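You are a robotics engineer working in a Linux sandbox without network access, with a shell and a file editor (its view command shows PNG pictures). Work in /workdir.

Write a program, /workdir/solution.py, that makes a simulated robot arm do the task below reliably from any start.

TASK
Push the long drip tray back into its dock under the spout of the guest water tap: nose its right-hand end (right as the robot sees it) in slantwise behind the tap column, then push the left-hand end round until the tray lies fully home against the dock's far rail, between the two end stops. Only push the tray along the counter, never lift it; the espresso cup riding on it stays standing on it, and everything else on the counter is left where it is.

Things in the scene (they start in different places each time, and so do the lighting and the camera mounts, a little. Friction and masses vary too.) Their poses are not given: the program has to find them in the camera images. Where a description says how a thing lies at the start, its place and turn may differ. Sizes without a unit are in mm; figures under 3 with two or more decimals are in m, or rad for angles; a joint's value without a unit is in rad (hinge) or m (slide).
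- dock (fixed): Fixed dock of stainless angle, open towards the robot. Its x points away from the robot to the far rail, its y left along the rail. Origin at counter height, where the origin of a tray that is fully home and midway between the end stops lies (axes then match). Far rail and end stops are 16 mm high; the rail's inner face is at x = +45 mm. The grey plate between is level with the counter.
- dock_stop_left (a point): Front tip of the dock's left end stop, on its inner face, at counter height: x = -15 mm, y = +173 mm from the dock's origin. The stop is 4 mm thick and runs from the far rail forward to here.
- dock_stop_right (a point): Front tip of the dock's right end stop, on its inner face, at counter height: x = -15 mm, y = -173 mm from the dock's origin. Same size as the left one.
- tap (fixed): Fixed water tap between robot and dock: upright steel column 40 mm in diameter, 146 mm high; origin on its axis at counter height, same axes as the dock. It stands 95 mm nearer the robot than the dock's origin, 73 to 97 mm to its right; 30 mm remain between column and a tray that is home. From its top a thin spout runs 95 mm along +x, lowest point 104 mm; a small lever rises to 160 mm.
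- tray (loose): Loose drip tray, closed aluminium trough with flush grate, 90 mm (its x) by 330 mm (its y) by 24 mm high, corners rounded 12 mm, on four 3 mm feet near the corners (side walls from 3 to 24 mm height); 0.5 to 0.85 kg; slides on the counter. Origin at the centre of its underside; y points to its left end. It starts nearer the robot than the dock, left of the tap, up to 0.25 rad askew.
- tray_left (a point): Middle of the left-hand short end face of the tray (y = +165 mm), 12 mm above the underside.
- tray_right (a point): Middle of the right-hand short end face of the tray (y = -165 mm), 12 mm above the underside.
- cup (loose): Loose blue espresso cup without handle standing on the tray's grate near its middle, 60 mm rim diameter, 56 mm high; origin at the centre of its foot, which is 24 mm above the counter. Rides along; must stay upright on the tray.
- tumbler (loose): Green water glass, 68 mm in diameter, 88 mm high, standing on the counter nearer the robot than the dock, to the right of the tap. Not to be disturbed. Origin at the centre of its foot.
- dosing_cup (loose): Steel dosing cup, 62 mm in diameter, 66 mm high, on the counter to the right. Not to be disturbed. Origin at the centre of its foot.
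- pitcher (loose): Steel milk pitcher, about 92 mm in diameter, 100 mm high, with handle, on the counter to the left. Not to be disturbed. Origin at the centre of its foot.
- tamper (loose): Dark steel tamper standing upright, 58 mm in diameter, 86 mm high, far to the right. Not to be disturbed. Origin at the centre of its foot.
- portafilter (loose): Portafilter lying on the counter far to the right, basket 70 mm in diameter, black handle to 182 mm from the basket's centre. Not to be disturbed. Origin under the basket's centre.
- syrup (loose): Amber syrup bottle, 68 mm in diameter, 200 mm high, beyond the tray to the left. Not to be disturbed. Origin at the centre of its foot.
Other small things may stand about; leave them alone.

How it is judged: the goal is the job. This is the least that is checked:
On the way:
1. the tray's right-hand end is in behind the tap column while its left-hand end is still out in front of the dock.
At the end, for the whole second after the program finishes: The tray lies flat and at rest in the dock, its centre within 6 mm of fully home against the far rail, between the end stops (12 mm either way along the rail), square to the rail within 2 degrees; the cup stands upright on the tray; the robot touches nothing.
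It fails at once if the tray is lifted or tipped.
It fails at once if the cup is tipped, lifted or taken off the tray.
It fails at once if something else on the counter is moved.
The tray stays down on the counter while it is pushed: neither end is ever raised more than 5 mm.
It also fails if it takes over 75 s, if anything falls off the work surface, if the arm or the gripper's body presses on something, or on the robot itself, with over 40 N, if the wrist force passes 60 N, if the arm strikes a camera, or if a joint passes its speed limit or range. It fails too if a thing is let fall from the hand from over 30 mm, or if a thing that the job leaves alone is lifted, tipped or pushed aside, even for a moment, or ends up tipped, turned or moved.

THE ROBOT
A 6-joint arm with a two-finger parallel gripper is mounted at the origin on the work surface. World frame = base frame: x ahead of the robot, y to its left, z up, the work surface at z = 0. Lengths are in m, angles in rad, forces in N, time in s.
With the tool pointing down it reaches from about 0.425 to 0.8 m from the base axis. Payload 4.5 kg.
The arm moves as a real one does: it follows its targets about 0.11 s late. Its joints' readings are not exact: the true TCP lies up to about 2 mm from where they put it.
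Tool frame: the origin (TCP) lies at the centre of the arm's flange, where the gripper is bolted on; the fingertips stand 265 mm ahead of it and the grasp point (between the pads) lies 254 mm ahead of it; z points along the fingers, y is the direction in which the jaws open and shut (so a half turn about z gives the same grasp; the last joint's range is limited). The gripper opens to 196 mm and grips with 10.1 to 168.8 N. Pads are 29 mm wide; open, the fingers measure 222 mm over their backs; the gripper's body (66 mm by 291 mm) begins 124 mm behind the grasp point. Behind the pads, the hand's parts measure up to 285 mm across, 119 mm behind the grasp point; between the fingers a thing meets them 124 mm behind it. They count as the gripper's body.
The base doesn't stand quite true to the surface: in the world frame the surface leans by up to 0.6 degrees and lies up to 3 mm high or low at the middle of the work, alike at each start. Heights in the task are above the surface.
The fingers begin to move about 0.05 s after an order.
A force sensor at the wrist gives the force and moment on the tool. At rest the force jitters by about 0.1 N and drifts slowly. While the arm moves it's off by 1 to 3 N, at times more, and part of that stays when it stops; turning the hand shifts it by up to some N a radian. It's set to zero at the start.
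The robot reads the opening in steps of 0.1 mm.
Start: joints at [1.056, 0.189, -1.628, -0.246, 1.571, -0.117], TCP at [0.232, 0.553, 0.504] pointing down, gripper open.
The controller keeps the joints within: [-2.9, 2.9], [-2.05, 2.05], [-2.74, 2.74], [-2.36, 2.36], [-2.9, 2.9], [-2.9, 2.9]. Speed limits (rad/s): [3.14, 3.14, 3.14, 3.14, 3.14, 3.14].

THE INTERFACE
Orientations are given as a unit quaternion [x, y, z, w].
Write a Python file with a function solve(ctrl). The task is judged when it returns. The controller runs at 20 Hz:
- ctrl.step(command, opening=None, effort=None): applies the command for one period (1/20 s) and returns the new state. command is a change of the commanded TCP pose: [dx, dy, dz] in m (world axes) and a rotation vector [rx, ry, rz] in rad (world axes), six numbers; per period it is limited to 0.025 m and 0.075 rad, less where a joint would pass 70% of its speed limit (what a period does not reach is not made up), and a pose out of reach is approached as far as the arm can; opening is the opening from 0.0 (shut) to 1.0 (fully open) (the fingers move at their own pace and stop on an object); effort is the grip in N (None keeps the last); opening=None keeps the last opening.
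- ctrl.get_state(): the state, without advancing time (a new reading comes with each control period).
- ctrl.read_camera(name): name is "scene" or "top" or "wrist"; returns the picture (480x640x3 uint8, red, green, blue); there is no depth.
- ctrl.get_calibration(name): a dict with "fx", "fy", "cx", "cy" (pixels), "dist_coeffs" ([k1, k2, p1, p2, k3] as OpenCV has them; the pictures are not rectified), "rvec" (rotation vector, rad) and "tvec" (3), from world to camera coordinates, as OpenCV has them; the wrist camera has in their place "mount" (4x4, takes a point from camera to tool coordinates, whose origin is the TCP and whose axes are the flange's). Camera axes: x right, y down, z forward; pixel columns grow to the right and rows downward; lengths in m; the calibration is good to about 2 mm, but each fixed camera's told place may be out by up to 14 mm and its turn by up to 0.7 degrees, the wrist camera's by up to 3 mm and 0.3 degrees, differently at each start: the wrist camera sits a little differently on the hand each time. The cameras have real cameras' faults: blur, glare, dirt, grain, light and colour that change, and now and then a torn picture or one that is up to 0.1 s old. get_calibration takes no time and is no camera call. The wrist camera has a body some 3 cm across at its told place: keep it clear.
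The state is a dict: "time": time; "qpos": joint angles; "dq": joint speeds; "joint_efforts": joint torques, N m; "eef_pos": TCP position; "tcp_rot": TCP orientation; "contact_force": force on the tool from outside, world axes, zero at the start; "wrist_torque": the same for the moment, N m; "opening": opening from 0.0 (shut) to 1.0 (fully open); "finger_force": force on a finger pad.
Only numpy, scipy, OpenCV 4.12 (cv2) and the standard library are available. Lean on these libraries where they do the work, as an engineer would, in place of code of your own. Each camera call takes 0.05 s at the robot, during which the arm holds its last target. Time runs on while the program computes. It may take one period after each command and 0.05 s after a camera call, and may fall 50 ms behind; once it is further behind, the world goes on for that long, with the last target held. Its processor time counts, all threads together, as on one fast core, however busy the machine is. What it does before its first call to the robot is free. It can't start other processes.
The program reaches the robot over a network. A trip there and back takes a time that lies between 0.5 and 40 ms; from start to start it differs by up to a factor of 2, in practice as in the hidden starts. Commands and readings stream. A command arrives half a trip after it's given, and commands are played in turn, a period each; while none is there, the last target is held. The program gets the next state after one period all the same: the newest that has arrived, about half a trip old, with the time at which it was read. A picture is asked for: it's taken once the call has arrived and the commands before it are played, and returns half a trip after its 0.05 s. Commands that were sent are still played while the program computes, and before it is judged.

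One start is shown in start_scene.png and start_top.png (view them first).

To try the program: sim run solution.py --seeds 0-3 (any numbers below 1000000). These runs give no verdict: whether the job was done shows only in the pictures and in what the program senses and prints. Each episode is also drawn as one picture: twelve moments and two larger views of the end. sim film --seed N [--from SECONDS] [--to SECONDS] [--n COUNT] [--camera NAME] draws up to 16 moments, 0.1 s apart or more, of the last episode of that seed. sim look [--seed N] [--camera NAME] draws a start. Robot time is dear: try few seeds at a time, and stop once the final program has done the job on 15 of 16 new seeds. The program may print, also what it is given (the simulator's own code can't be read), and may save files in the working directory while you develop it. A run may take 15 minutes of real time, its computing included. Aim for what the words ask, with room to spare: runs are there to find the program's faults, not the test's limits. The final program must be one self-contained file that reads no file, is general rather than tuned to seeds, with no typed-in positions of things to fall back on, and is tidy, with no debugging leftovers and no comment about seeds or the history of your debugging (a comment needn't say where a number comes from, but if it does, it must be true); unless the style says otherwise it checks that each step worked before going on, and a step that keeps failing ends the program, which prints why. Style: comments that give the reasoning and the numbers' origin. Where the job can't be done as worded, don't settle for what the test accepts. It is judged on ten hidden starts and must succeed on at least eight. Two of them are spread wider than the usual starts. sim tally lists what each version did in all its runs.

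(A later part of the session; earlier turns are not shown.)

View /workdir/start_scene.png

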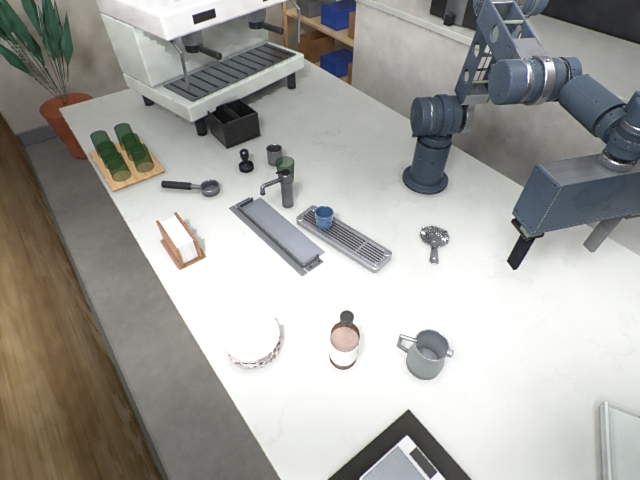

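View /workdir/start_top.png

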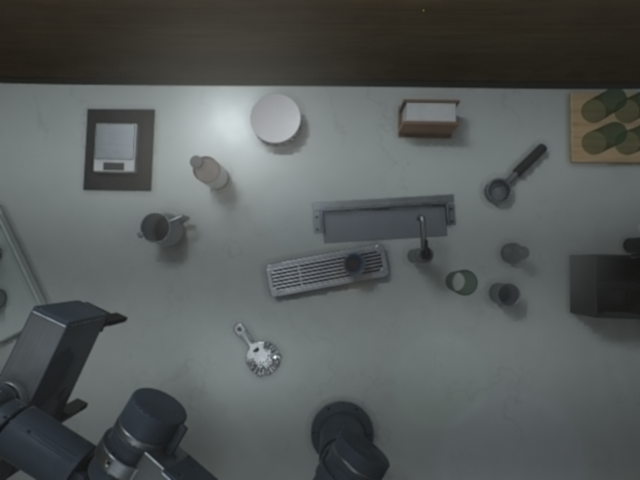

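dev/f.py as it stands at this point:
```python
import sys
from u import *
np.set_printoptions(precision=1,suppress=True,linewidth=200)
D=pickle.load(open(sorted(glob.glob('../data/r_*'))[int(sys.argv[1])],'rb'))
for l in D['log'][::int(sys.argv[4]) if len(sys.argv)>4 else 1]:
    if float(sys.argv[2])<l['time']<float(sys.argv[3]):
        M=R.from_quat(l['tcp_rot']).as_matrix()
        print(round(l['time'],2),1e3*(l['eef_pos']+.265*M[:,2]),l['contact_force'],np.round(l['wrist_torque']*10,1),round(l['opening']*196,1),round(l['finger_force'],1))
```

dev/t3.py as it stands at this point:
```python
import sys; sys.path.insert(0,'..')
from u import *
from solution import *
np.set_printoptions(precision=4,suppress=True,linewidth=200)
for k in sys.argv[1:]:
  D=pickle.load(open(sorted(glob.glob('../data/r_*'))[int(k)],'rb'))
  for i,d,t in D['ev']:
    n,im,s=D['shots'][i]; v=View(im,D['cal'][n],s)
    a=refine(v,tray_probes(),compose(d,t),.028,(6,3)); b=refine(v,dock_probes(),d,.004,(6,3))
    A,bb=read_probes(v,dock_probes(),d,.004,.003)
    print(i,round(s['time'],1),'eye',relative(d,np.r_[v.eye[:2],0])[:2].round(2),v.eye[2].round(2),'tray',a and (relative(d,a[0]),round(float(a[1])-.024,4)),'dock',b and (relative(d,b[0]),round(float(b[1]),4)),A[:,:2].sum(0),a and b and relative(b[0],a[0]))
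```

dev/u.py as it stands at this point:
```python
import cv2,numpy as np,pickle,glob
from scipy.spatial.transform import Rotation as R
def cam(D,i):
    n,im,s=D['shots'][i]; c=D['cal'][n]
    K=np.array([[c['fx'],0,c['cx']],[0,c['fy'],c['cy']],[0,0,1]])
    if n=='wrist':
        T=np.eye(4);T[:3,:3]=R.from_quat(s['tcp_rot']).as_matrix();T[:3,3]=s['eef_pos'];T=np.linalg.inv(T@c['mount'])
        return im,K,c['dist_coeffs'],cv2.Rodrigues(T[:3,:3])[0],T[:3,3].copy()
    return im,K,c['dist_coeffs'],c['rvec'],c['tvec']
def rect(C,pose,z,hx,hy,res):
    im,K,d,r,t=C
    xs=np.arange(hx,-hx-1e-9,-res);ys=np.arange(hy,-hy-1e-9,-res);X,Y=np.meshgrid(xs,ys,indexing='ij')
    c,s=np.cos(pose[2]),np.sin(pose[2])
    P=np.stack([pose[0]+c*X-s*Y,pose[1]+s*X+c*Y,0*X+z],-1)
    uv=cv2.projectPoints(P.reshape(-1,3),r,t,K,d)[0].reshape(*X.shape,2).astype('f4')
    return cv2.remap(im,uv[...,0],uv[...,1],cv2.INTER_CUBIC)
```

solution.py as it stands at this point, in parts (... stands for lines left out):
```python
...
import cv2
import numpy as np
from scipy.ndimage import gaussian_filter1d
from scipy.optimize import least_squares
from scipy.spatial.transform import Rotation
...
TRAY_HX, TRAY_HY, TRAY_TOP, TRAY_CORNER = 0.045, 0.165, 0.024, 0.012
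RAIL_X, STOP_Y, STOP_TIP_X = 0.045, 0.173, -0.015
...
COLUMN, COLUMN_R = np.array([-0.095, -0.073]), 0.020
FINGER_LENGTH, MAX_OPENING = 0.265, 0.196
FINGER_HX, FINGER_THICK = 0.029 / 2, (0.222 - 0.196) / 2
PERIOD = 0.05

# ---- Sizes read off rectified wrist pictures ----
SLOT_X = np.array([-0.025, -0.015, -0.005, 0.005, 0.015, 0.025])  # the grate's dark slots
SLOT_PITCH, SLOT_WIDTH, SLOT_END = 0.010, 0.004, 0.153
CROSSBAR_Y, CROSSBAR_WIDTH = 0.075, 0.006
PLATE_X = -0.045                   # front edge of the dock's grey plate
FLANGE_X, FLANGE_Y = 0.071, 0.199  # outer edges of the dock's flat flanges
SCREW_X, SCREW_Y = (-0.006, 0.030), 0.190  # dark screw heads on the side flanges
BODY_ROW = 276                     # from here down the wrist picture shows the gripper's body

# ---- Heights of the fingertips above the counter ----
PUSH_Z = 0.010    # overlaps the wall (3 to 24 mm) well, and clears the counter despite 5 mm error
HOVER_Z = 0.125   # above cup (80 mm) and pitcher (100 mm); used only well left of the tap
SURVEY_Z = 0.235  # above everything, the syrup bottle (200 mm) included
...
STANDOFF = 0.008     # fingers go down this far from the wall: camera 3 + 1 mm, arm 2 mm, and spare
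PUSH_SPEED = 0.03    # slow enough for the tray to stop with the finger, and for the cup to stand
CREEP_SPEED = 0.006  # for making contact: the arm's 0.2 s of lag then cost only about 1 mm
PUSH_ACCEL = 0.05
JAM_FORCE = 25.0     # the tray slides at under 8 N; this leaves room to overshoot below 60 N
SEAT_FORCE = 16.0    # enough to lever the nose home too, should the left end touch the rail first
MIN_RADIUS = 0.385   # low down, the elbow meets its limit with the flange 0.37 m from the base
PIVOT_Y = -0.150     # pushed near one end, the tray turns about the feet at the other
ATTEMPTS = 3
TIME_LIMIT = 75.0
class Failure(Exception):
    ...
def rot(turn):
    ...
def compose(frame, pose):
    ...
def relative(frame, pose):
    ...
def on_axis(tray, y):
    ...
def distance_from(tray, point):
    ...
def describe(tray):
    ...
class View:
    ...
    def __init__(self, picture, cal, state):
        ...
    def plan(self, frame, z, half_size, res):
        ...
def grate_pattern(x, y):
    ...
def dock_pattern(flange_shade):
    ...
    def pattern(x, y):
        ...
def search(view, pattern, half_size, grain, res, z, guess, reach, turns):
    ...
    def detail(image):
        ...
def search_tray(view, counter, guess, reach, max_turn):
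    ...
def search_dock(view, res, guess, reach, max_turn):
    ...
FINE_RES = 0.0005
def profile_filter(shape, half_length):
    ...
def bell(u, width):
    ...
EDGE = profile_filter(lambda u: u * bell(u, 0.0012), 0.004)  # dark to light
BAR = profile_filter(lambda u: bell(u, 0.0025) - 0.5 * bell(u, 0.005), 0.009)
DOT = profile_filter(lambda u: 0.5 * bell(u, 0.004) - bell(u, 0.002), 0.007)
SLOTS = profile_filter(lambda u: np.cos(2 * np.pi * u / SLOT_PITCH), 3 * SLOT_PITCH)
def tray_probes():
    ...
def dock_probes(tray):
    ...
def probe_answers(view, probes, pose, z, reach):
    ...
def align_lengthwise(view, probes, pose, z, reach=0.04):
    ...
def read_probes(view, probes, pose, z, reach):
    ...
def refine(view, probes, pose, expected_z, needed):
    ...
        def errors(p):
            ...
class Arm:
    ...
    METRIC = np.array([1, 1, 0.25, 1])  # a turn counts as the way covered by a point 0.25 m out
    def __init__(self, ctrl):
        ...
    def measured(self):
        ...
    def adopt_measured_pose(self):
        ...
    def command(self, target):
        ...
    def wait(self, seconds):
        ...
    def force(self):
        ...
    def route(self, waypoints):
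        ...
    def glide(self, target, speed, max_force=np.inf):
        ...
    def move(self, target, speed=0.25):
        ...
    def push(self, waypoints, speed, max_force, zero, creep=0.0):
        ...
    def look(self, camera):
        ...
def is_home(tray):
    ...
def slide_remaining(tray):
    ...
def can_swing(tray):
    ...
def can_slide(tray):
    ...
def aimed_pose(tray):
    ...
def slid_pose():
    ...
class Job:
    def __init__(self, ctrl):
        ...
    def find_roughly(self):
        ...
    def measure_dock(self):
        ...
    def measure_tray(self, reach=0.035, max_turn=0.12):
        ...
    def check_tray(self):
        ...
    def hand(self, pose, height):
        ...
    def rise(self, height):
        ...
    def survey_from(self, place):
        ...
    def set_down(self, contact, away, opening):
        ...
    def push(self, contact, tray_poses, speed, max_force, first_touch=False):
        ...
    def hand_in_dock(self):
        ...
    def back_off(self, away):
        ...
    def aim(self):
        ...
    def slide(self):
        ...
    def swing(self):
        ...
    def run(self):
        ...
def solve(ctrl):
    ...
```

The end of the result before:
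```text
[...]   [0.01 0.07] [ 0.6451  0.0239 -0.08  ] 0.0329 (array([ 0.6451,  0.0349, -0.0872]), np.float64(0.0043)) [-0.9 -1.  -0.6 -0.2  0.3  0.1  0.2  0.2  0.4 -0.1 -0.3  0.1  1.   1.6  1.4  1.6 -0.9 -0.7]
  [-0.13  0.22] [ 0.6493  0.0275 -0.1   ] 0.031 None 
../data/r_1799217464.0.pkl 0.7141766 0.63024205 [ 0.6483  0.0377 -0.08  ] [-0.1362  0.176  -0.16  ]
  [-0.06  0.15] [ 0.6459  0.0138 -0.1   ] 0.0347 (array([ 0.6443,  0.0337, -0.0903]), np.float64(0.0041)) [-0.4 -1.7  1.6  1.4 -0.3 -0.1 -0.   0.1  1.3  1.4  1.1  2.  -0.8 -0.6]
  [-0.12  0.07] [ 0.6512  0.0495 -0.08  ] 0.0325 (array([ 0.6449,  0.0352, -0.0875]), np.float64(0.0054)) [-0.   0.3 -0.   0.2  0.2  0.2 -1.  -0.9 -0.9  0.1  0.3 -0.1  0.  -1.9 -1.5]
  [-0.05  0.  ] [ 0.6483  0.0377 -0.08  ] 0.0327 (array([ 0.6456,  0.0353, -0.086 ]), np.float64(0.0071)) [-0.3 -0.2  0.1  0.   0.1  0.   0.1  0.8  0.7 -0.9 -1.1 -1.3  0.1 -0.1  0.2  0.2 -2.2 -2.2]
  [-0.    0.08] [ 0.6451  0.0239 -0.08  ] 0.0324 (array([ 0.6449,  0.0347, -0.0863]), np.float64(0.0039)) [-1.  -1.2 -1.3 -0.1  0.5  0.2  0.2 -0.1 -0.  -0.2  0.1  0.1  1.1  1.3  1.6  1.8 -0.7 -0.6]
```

```bash
cd /workdir; sed -i 's/(-0.006, 0.030), 0.190 /(-0.006, 0.030), 0.189 /' solution.py; sh dev/mk.sh && sim run dev/rec.py --seeds 12
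```

```text
seed 12: ran (50.38 s, 0.67 s of it while the program computed)
  peaks (forces smoothed over 0.04 s; joint_speed as a share of its limit): {'wrist_N': 17.57, 'joint_speed': 0.33}
  printed:
      dock [ 0.6483  0.0377 -0.08  ] [ 0.6451  0.035  -0.0869] 0.005 3
      t=5.2 look True exp [-0.1362  0.176  -0.16  ] got [-0.136   0.1732 -0.1459] hand [-0.0298 -0.1478  0.1532] dock [ 0.645   0.035  -0.0877] col 0.0631
    tray starts at x -136.0 mm, y 173.2 mm, -8.4 deg
      t=16.9 push True F med/max 5.0 11.5 Fz -2.8 1.0 13.7 dz 1.0 q3 -2.205
      t=18.8 look True exp [-0.0605  0.1432  0.2605] got [-0.0577  0.1412  0.2198] hand [-0.0723  0.0297  0.0473] dock [ 0.6448  0.0344 -0.0943] col 0.0373
    after aim: tray at x -57.7 mm, y 141.2 mm, 12.6 deg
      t=27.8 push True F med/max 4.0 5.5 Fz -2.0 -0.4 0.4 dz -0.8 q3 -1.951
      t=28.1 look True exp [-0.043   0.0564  0.2199] got [-0.0376  0.0583  0.2595] hand [-0.0351  0.1788 -0.0395] dock [ 0.6448  0.0344 -0.0943] col 0.0242
      t=30.3 push True F med/max 5.6 6.2 Fz -1.2 -0.7 -0.2 dz -1.1 q3 -2.006
      t=30.6 look True exp [-0.0334  0.0062  0.2262] got [-0.0328  0.0065  0.2302] hand [-0.035   0.1788 -0.0435] dock [ 0.6448  0.0344 -0.0943] col 0.0137
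      t=32.4 push True F med/max 5.8 6.5 Fz -0.9 -0.2 0.3 dz -1.2 q3 -2.015
      t=32.7 look True exp [-0.0326 -0.0036  0.22  ] got [-0.0319 -0.0033  0.2243] hand [-0.035   0.1788 -0.0479] dock [ 0.6448  0.0344 -0.0943] col 0.012
      t=34.6 look True exp [-0.0319 -0.0033  0.2243] got [-0.0318 -0.0036  0.2262] hand [-0.035   0.1868 -0.0498] dock [ 0.6446  0.0348 -0.0942] col 0.0121
    after slide: tray at x -31.8 mm, y -3.6 mm, 13.0 deg
      t=43.7 push True F med/max 2.6 13.9 Fz -2.4 0.5 10.9 dz 0.3 q3 -2.189
      t=45.1 push False F med/max 3.3 14.8 Fz -2.2 -1.1 9.0 dz -0.6 q3 -2.0
      t=49.0 look True exp [0.0024 0.0004 0.0123] got [0.0001 0.0009 0.0097] hand [-0.1103  0.0295 -0.0083] dock [ 0.6454  0.0354 -0.095 ] col 0.0308
    after swing: tray at x 0.1 mm, y 0.9 mm, 0.6 deg
    done: the tray is home
seed 12 drawn, picture: /workdir/pics/film_7_12.png
1 run
```

View /workdir/pics/film_7_12.png

```bash
cd /workdir/dev; python3 f.py -1 8.5 17.4 3; echo; python3 f.py -1 38 45.8 2; python3 t3.py -1 2>&1 | tail -3; python3 -c "
from u import *
F=sorted(glob.glob('../data/r_*'));D=pickle.load(open(F[-1],'rb'))
im=[cv2.resize(cv2.normalize(D['shots'][i][1][:300],None,0,255,cv2.NORM_MINMAX),None,fx=1.4,fy=1.4,interpolation=cv2.INTER_CUBIC) for i in (3,4,5,7,8,9)]
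cv2.imwrite('../m.png',np.vstack([np.hstack(im[i*2:i*2+2]) for i in range(3)])[:,:,::-1])"
```

View /workdir/m.png

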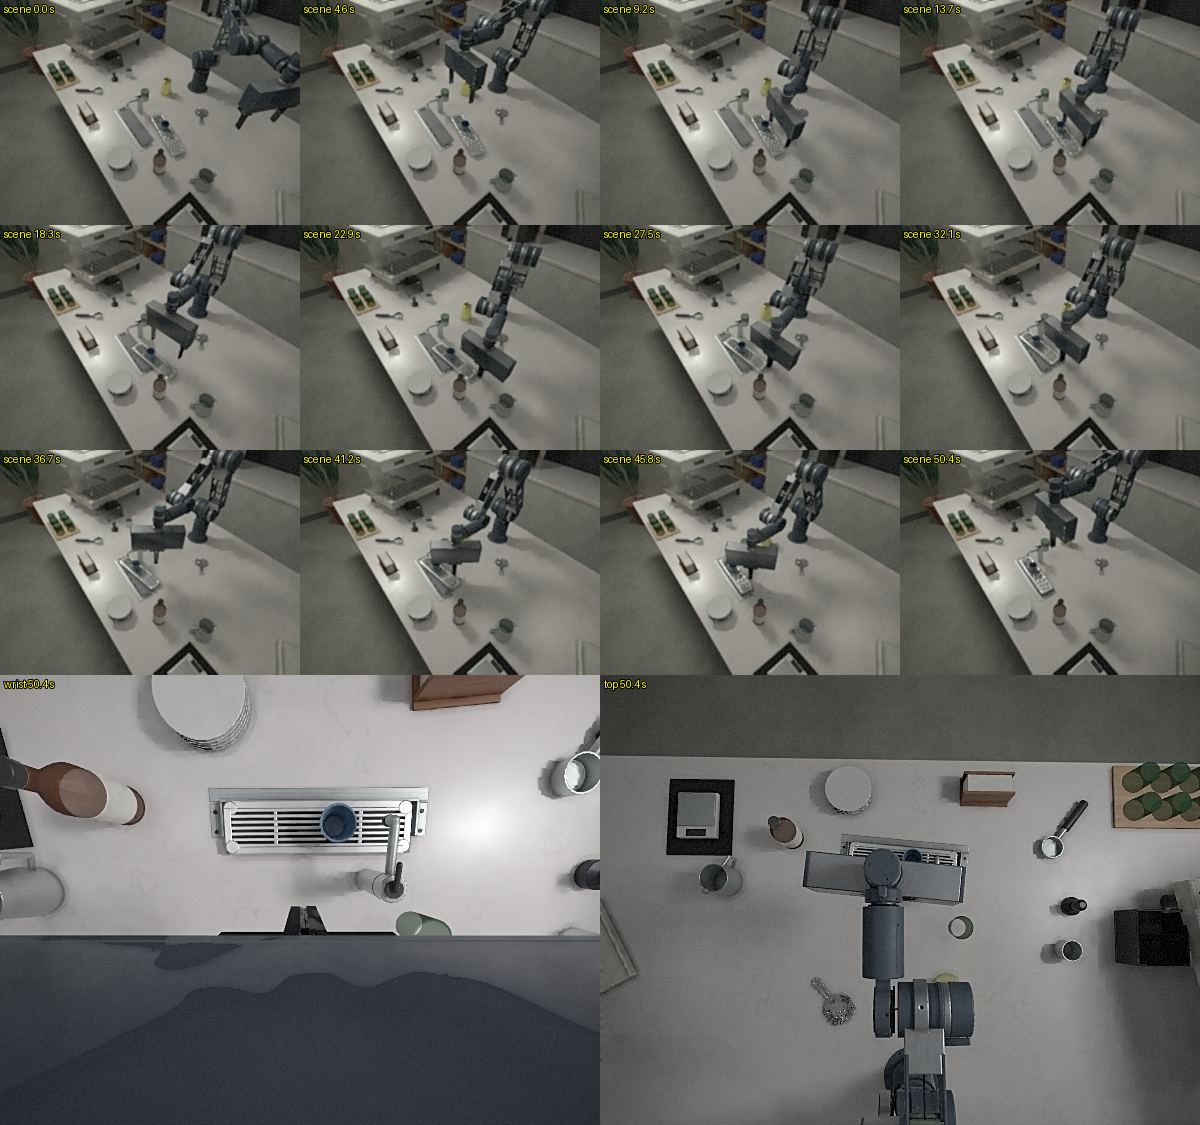

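```text
8.55 [466.3 264.5  37.6] [-0.4  0.7  0.3] [-0.2 -0.2  0.2] 196.1 0.0
8.7 [466.  264.5  33.3] [-0.2  0.3  0.2] [-0.1 -0.   0.1] 196.1 0.0
8.85 [465.9 264.4  29. ] [-0.5  0.3 -0.1] [-0.  -0.5  0.4] 196.1 0.0
9.0 [465.9 264.4  24.7] [-0.   0.4  0.2] [-0.1 -0.2  0.1] 196.1 0.0
9.15 [465.8 264.4  20.4] [ 0.   0.1 -0.1] [ 0.  -0.2  0.2] 196.1 0.0
9.3 [465.7 264.3  16.3] [-0.1  0.5 -0.3] [ 0.  -0.1  0.1] 196.1 0.0
9.45 [465.6 264.3  14.8] [-0.3  0.1 -0.2] [ 0.  -0.2  0.1] 196.1 0.0
9.6 [465.7 264.4  14.8] [-0.3  0.1  0.1] [ 0.1 -0.3  0.1] 196.1 0.0
9.75 [465.6 264.3  14.6] [-0.5  0.1  0. ] [-0.1  0.   0.2] 196.1 0.0
9.9 [466.6 264.4  14.7] [-0.5 -0.   0.1] [ 0.2 -0.2  0.1] 196.1 0.0
10.05 [467.6 264.1  14.7] [-0.1  0.2  0.1] [-0.1 -0.2  0.2] 196.1 0.0
10.2 [468.6 263.7  14.7] [-0.2  0.3 -0.3] [-0.2 -0.1  0.2] 196.1 0.0
10.35 [469.6 263.5  14.7] [-0.1  0.5 -0.3] [-0.2 -0.   0.2] 196.1 0.0
10.5 [470.5 263.2  14.7] [-0.2  0.4 -0.1] [-0.1 -0.2  0.2] 196.1 0.0
10.65 [471.3 263.   14.7] [-0.3  0.4 -0. ] [-0.1 -0.1  0.2] 196.1 0.0
10.8 [472.2 262.8  14.7] [-0.2  0.1  0.2] [-0.  -0.2  0.1] 196.1 0.0
10.95 [473.1 262.6  14.7] [-0.5  0.2  0.3] [ 0.1 -0.3  0. ] 196.1 0.0
11.1 [473.7 262.3  14.7] [-0.6  0.2 -0.1] [-0.  -0.3  0.2] 196.1 0.0
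11.25 [473.8 262.2  14.6] [-7.8  1.4  8.3] [-4.8 20.7 -7.6] 196.1 3.7
11.4 [473.6 262.2  14.6] [-9.2  2.4  9. ] [-4.  24.2 -9. ] 196.1 4.3
11.55 [473.6 262.2  14.5] [-11.3   3.1  13.9] [ -6.6  32.  -11.9] 196.1 5.7
11.7 [473.4 262.2  14.4] [-9.6  3.6  9.8] [ -1.6  26.5 -10. ] 195.9 4.9
11.85 [473.3 262.2  14.5] [-8.8  3.9  7.6] [ 2.1 24.2 -9.3] 195.9 4.6
12.0 [473.1 262.2  14.5] [-8.8  4.2  6.6] [ 4.4 24.3 -9.4] 195.9 4.6
12.15 [473.2 262.1  14.6] [-4.8  2.4  2. ] [ 4.6 12.7 -5. ] 195.9 2.5
12.3 [474.  261.2  14.8] [-2.   1.6 -2.2] [ 5.1  5.1 -2.1] 195.9 1.1
12.45 [475.3 260.   15.4] [-2.5  1.1 -2.3] [ 4.2  5.6 -2.2] 196.1 1.1
12.6 [476.9 258.7  15.9] [-3.   1.4 -2. ] [ 3.9  5.7 -2.2] 196.1 1.1
12.75 [479.  257.1  16.6] [-2.7  1.3 -2.1] [ 3.8  5.6 -2. ] 196.1 1.1
12.9 [481.1 255.1  16.6] [-3.8  2.5  0.4] [ 4.7  9.6 -3.5] 196.1 1.9
13.05 [482.9 253.3  16.5] [-5.9  3.3  3.7] [ 3.8 16.6 -6.2] 195.9 3.2
13.2 [484.6 251.6  16.5] [-5.   3.   2.3] [ 4.8 13.3 -5. ] 195.9 2.6
13.35 [486.4 249.7  16.5] [-4.6  3.1  1.4] [ 4.9 12.3 -4.6] 195.9 2.4
13.5 [488.4 247.6  16.4] [-5.6  2.6  2.3] [ 4.8 13.7 -5.2] 195.9 2.6
13.65 [490.4 245.6  16.4] [-5.4  2.7  1.9] [ 4.8 12.8 -4.8] 195.9 2.5
13.8 [492.3 243.5  16.4] [-4.9  2.6  1.7] [ 4.7 12.1 -4.5] 195.9 2.3
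13.95 [494.3 241.5  16.3] [-4.9  2.7  2.5] [ 4.8 12.9 -4.9] 195.9 2.5
14.1 [496.3 239.4  16.3] [-4.2  3.1  2. ] [ 4.8 12.  -4.5] 195.9 2.3
14.25 [498.2 237.4  16.3] [-4.7  2.6  1.7] [ 4.5 13.  -4.7] 195.9 2.5
14.4 [500.3 235.3  16.2] [-5.   2.4  1.8] [ 4.8 12.2 -4.6] 195.9 2.3
14.55 [502.3 233.3  16.2] [-5.1  2.7  1.3] [ 4.6 13.  -4.7] 195.9 2.5
14.7 [504.3 231.2  16.2] [-4.8  3.   1.4] [ 4.6 12.4 -4.6] 195.9 2.3
14.85 [506.3 229.1  16.1] [-5.2  2.6  2.1] [ 4.7 12.5 -4.5] 195.9 2.3
15.0 [508.4 227.1  16.1] [-5.1  2.4  1.4] [ 4.6 12.2 -4.4] 195.9 2.3
15.15 [510.4 225.   16.1] [-5.4  2.9  1.5] [ 4.4 12.5 -4.3] 195.9 2.3
15.3 [512.4 222.9  16.1] [-4.7  2.4  1.2] [ 4.7 12.  -4.2] 195.9 2.2
15.45 [514.5 220.8  16. ] [-4.6  3.   1.1] [ 4.6 11.5 -4. ] 195.9 2.1
15.6 [516.6 218.7  16. ] [-4.7  3.   1.4] [ 4.5 11.7 -3.9] 195.9 2.1
15.75 [518.7 216.5  15.9] [-4.6  2.3  0.9] [ 4.7 11.3 -3.8] 195.9 2.0
15.9 [520.8 214.4  15.9] [-4.4  2.6  0.6] [ 4.4 10.7 -3.5] 195.9 1.9
16.05 [522.9 212.4  15.9] [-3.9  1.8  0.4] [ 4.8  9.9 -3.2] 195.9 1.7
16.2 [525.  210.3  15.9] [-3.3  1.7  0. ] [ 4.9  9.  -3. ] 195.9 1.5
16.35 [527.1 208.2  15.9] [-2.9  1.8 -0.5] [ 4.9  8.1 -2.6] 195.9 1.4
16.5 [529.2 206.1  15.8] [-2.9  1.9 -1.1] [ 4.6  7.5 -2.2] 195.9 1.2
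16.65 [531.1 204.3  15.8] [-2.9  1.9 -1. ] [ 4.6  7.2 -2.1] 195.9 1.2
16.8 [532.4 203.1  15.8] [-2.9  1.7 -0.8] [ 4.6  7.6 -2.3] 195.9 1.2
16.95 [533.1 202.4  15.8] [-2.6  1.7 -0.7] [ 4.8  7.6 -2.4] 195.9 1.3
17.1 [532.4 201.6  15.6] [ 0.2  0.3 -0.3] [-0.4 -0.8  0.2] 196.1 0.0
17.25 [528.5 200.6  15.5] [-0.7  0.5  0. ] [-0.1 -0.1  0.1] 196.1 0.0

38.02 [530.3 103.8  30.3] [-0.4 -0.1 -0.3] [ 0.1 -0.3  0.1] 0.5 0.0
38.12 [530.3 103.8  27.5] [-0.7  0.6  0.1] [ 0.  -0.3  0.1] 0.5 0.0
38.22 [530.3 103.8  24.6] [-0.3  0.  -0.1] [ 0.2 -0.3  0.2] 0.5 0.0
38.32 [530.2 103.8  21.8] [-0.6  0.3 -0.1] [-0.  -0.3  0.2] 0.5 0.0
38.42 [530.2 103.8  18.9] [-0.7  0.3  0.7] [ 0.2 -0.3  0.2] 0.5 0.0
38.52 [530.2 103.8  16.3] [-0.2 -0.1  0. ] [ 0.1 -0.3  0.1] 0.5 0.0
38.62 [530.1 103.8  14.9] [-0.4  0.3 -0.3] [ 0.  -0.1  0.1] 0.5 0.0
38.72 [530.2 103.9  14.7] [-0.4  0.2 -0.2] [ 0.1 -0.3  0.1] 0.5 0.0
38.82 [530.2 103.9  14.7] [-0.5  0.1 -0.1] [-0.1 -0.2  0. ] 0.5 0.0
38.92 [530.2 104.   14.6] [-0.5 -0.1  0.2] [ 0.1 -0.3  0.2] 0.5 0.0
39.02 [530.6 104.1  14.5] [-0.3 -0.2  0.2] [ 0.2 -0.2  0.2] 0.5 0.0
39.12 [531.3 104.2  14.6] [-0.4  0.3  0.2] [ 0.  -0.1  0. ] 0.5 0.0
39.22 [532.  104.2  14.7] [-0.3  0.2  0.4] [ 0.1 -0.   0.1] 0.5 0.0
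39.32 [532.6 104.3  14.7] [-0.4 -0.2  0.3] [ 0.2 -0.1  0.1] 0.5 0.0
39.42 [533.2 104.4  14.7] [-0.4  0.1  0.4] [ 0.2 -0.2  0.1] 0.5 0.0
39.52 [533.8 104.5  14.7] [-0.3  0.4  0.3] [-0.  -0.1  0.1] 0.5 0.0
39.62 [534.4 104.6  14.7] [-0.5  0.2  0.3] [ 0.1 -0.1  0. ] 0.5 0.0
39.72 [535.  104.6  14.7] [-0.6  0.1  0.3] [-0.  -0.2 -0. ] 0.5 0.0
39.82 [535.6 104.7  14.7] [-0.4  0.1  0. ] [-0.  -0.3  0.1] 0.5 0.0
39.92 [536.2 104.8  14.7] [-0.5  0.2 -0.1] [ 0.  -0.3  0.1] 0.5 0.0
40.02 [536.8 104.9  14.7] [-0.2  0.2 -0.2] [ 0.  -0.2  0.1] 0.5 0.0
40.12 [537.4 105.   14.7] [-0.7  0.2  0.1] [ 0.1 -0.4  0.2] 0.5 0.0
40.22 [538.  105.1  14.7] [-0.9  0.4  0. ] [ 0.  -0.3  0.2] 0.5 0.0
40.32 [538.4 105.2  14.7] [-0.7  0.2 -0. ] [ 0.2 -0.4  0.3] 0.5 0.0
40.42 [538.8 105.3  14.7] [-0.8  0.1 -0.3] [ 0.  -0.5  0.1] 0.5 0.0
40.52 [539.2 105.5  14.7] [-0.5 -0.4 -0.1] [ 0.2 -0.3  0.2] 0.5 0.0
40.62 [539.6 105.7  14.7] [-0.7 -0.1  0.1] [ 0.1 -0.3  0.2] 0.5 0.0
40.72 [539.9 105.8  14.7] [-1.2 -0.2  0.3] [-0.7  1.5  0.1] 0.5 0.4
40.82 [540.1 105.9  14.6] [-3.6 -1.   2.1] [-3.5  8.   0. ] 0.5 1.6
40.92 [540.3 106.   14.4] [-7.8 -1.8  5.4] [-6.7 18.7 -0.1] 0.5 3.7
41.02 [540.5 106.1  14.3] [-14.   -3.   10.7] [-9.5 35.2 -0. ] 0.5 7.0
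41.12 [541.  106.3  14.4] [-9.  -0.9  5.5] [-2.4 22.1  0.3] 0.5 4.3
41.22 [541.4 106.5  14.5] [-8.  -0.8  4.2] [-1.9 20.1  0.3] 0.5 3.8
41.32 [541.9 106.8  14.5] [-7.6  0.   4. ] [-1.  19.   0.2] 0.5 3.5
41.42 [542.7 107.3  14.6] [-7.3  0.3  3.4] [-0.3 18.3  0.2] 0.5 3.4
41.52 [543.8 107.9  14.6] [-7.5 -0.   2.9] [ 0.8 17.8  0.5] 0.5 3.3
41.62 [545.2 108.6  14.6] [-7.5  0.8  2.9] [ 1.8 17.9  0.5] 0.5 3.3
41.72 [547.  109.3  14.6] [-7.   0.8  3.1] [ 2.7 17.4  0.5] 0.5 3.2
41.82 [548.7 110.   14.6] [-7.   1.2  2. ] [ 3.1 16.6  0.8] 0.5 3.1
41.92 [550.4 110.7  14.6] [-6.   1.5  2.1] [ 3.3 16.6  0.4] 0.5 3.0
42.02 [552.4 111.4  14.6] [-6.6  1.2  1.9] [ 3.6 16.   0.6] 0.5 2.9
42.12 [554.3 112.1  14.6] [-6.4  1.8  1.5] [ 3.6 15.5  0.7] 0.5 2.9
42.22 [556.3 112.8  14.6] [-6.9  1.2  2. ] [ 3.8 15.3  0.6] 0.5 2.8
42.32 [558.3 113.4  14.6] [-6.1  1.8  1.9] [ 3.9 15.2  0.5] 0.5 2.8
42.42 [560.3 114.   14.6] [-6.5  1.5  1.8] [ 3.7 14.6  0.6] 0.5 2.7
42.52 [562.2 114.6  14.6] [-6.4  1.5  1.5] [ 3.6 14.2  0.6] 0.5 2.6
42.62 [564.2 115.2  14.6] [-5.7  1.5  1. ] [ 3.7 14.   0.6] 0.5 2.6
42.72 [566.2 115.8  14.6] [-5.4  1.1  1.1] [ 3.6 13.7  0.5] 0.5 2.5
42.82 [568.2 116.4  14.6] [-5.4  0.9  0.9] [ 3.3 13.3  0.4] 0.5 2.5
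42.92 [570.2 116.9  14.6] [-5.1  0.9  0.5] [ 3.4 13.   0.4] 0.5 2.4
43.02 [572.5 117.3  14.8] [-3.2  0.8 -1.2] [2.9 8.5 0.3] 0.5 1.5
43.12 [574.8 117.8  14.9] [-2.9  0.9 -1.8] [2.7 6.5 0.3] 0.5 1.1
43.22 [577.  118.2  15. ] [-2.8  0.8 -2.5] [2.8 6.2 0.4] 0.5 1.1
43.32 [579.  118.6  15.1] [-2.6  0.7 -1.9] [2.6 6.  0.3] 0.5 1.0
43.42 [580.8 119.   15.1] [-2.7  0.5 -1.9] [2.8 6.  0.4] 0.5 1.0
43.52 [582.1 119.2  15.1] [-2.3  0.8 -2.6] [2.7 6.1 0.2] 0.5 1.0
43.62 [583.1 119.4  15.1] [-2.6  1.1 -1.9] [2.6 5.9 0.3] 0.5 1.0
43.72 [583.7 119.5  15. ] [-2.2  1.  -2.1] [2.6 6.1 0.2] 0.5 1.0
43.82 [584.  119.5  15. ] [-2.7  1.  -1.9] [2.6 6.4 0.3] 0.5 1.1
43.92 [584.5 119.5  15. ] [-2.5  1.1 -2.4] [2.7 6.2 0.3] 0.5 1.1
44.02 [585.  119.6  14.9] [-2.6  1.2 -2.2] [2.5 6.4 0.3] 0.5 1.1
44.12 [585.5 119.6  14.9] [-2.8  1.1 -2.1] [2.6 6.6 0.3] 0.5 1.2
44.22 [586.1 119.7  14.8] [-2.8  1.2 -2. ] [2.5 7.4 0.3] 0.5 1.3
44.32 [586.6 119.7  14.8] [-3.3  1.1 -1.6] [2.8 8.  0.4] 0.5 1.5
44.42 [587.1 119.7  14.8] [-3.7  1.  -1. ] [2.7 8.8 0.4] 0.5 1.6
44.52 [587.7 119.8  14.7] [-3.7  1.  -0.4] [2.5 9.5 0.3] 0.5 1.7
44.62 [588.2 119.8  14.7] [-4.   0.8  0. ] [2.4 9.9 0.3] 0.5 1.8
44.72 [588.7 119.9  14.7] [-4.2  1.3 -0.5] [ 2.3 10.1  0.3] 0.5 1.9
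44.82 [589.1 119.9  14.6] [-6.2  1.1  1.6] [ 2.2 16.7  0.3] 0.5 3.1
44.92 [589.3 119.9  14.5] [-11.5   0.9   5.4] [ 1.7 29.9  0.2] 0.5 5.6
45.02 [589.4 119.9  14.4] [-14.8   0.7   8.3] [ 1.5 39.8  0.1] 0.5 7.5
45.12 [589.4 119.9  14.4] [-13.4   1.    9.4] [ 2.  35.3  0.2] 0.5 6.8
45.22 [589.1 119.9  14.2] [-5.1  1.5  5.3] [ 4.  12.7  0.3] 0.5 2.6
45.32 [587.4 119.6  14. ] [-0.4 -0.1  0.3] [-0.2 -0.6  0. ] 0.5 0.0
45.42 [584.5 119.8  13.8] [-0.7 -0.1  0.1] [0.2 0.1 0.2] 0.5 0.0
45.52 [582.3 120.   13.9] [-0.8  0.   0.1] [0.1 0.2 0.1] 0.5 0.0
45.62 [581.6 120.2  14. ] [-0.8  0.3  0. ] [ 0.1 -0.2  0.2] 0.5 0.0
45.72 [581.5 120.3  14.1] [-0.7  0.1  0.1] [ 0.1 -0.3  0.2] 0.5 0.0
    a=refine(v,tray_probes(),compose(d,t),.028,(6,3)); b=refine(v,dock_probes(),d,.004,(6,3))
                                                                  ~~~~~~~~~~~^^
TypeError: dock_probes() missing 1 required positional argument: 'tray'
```

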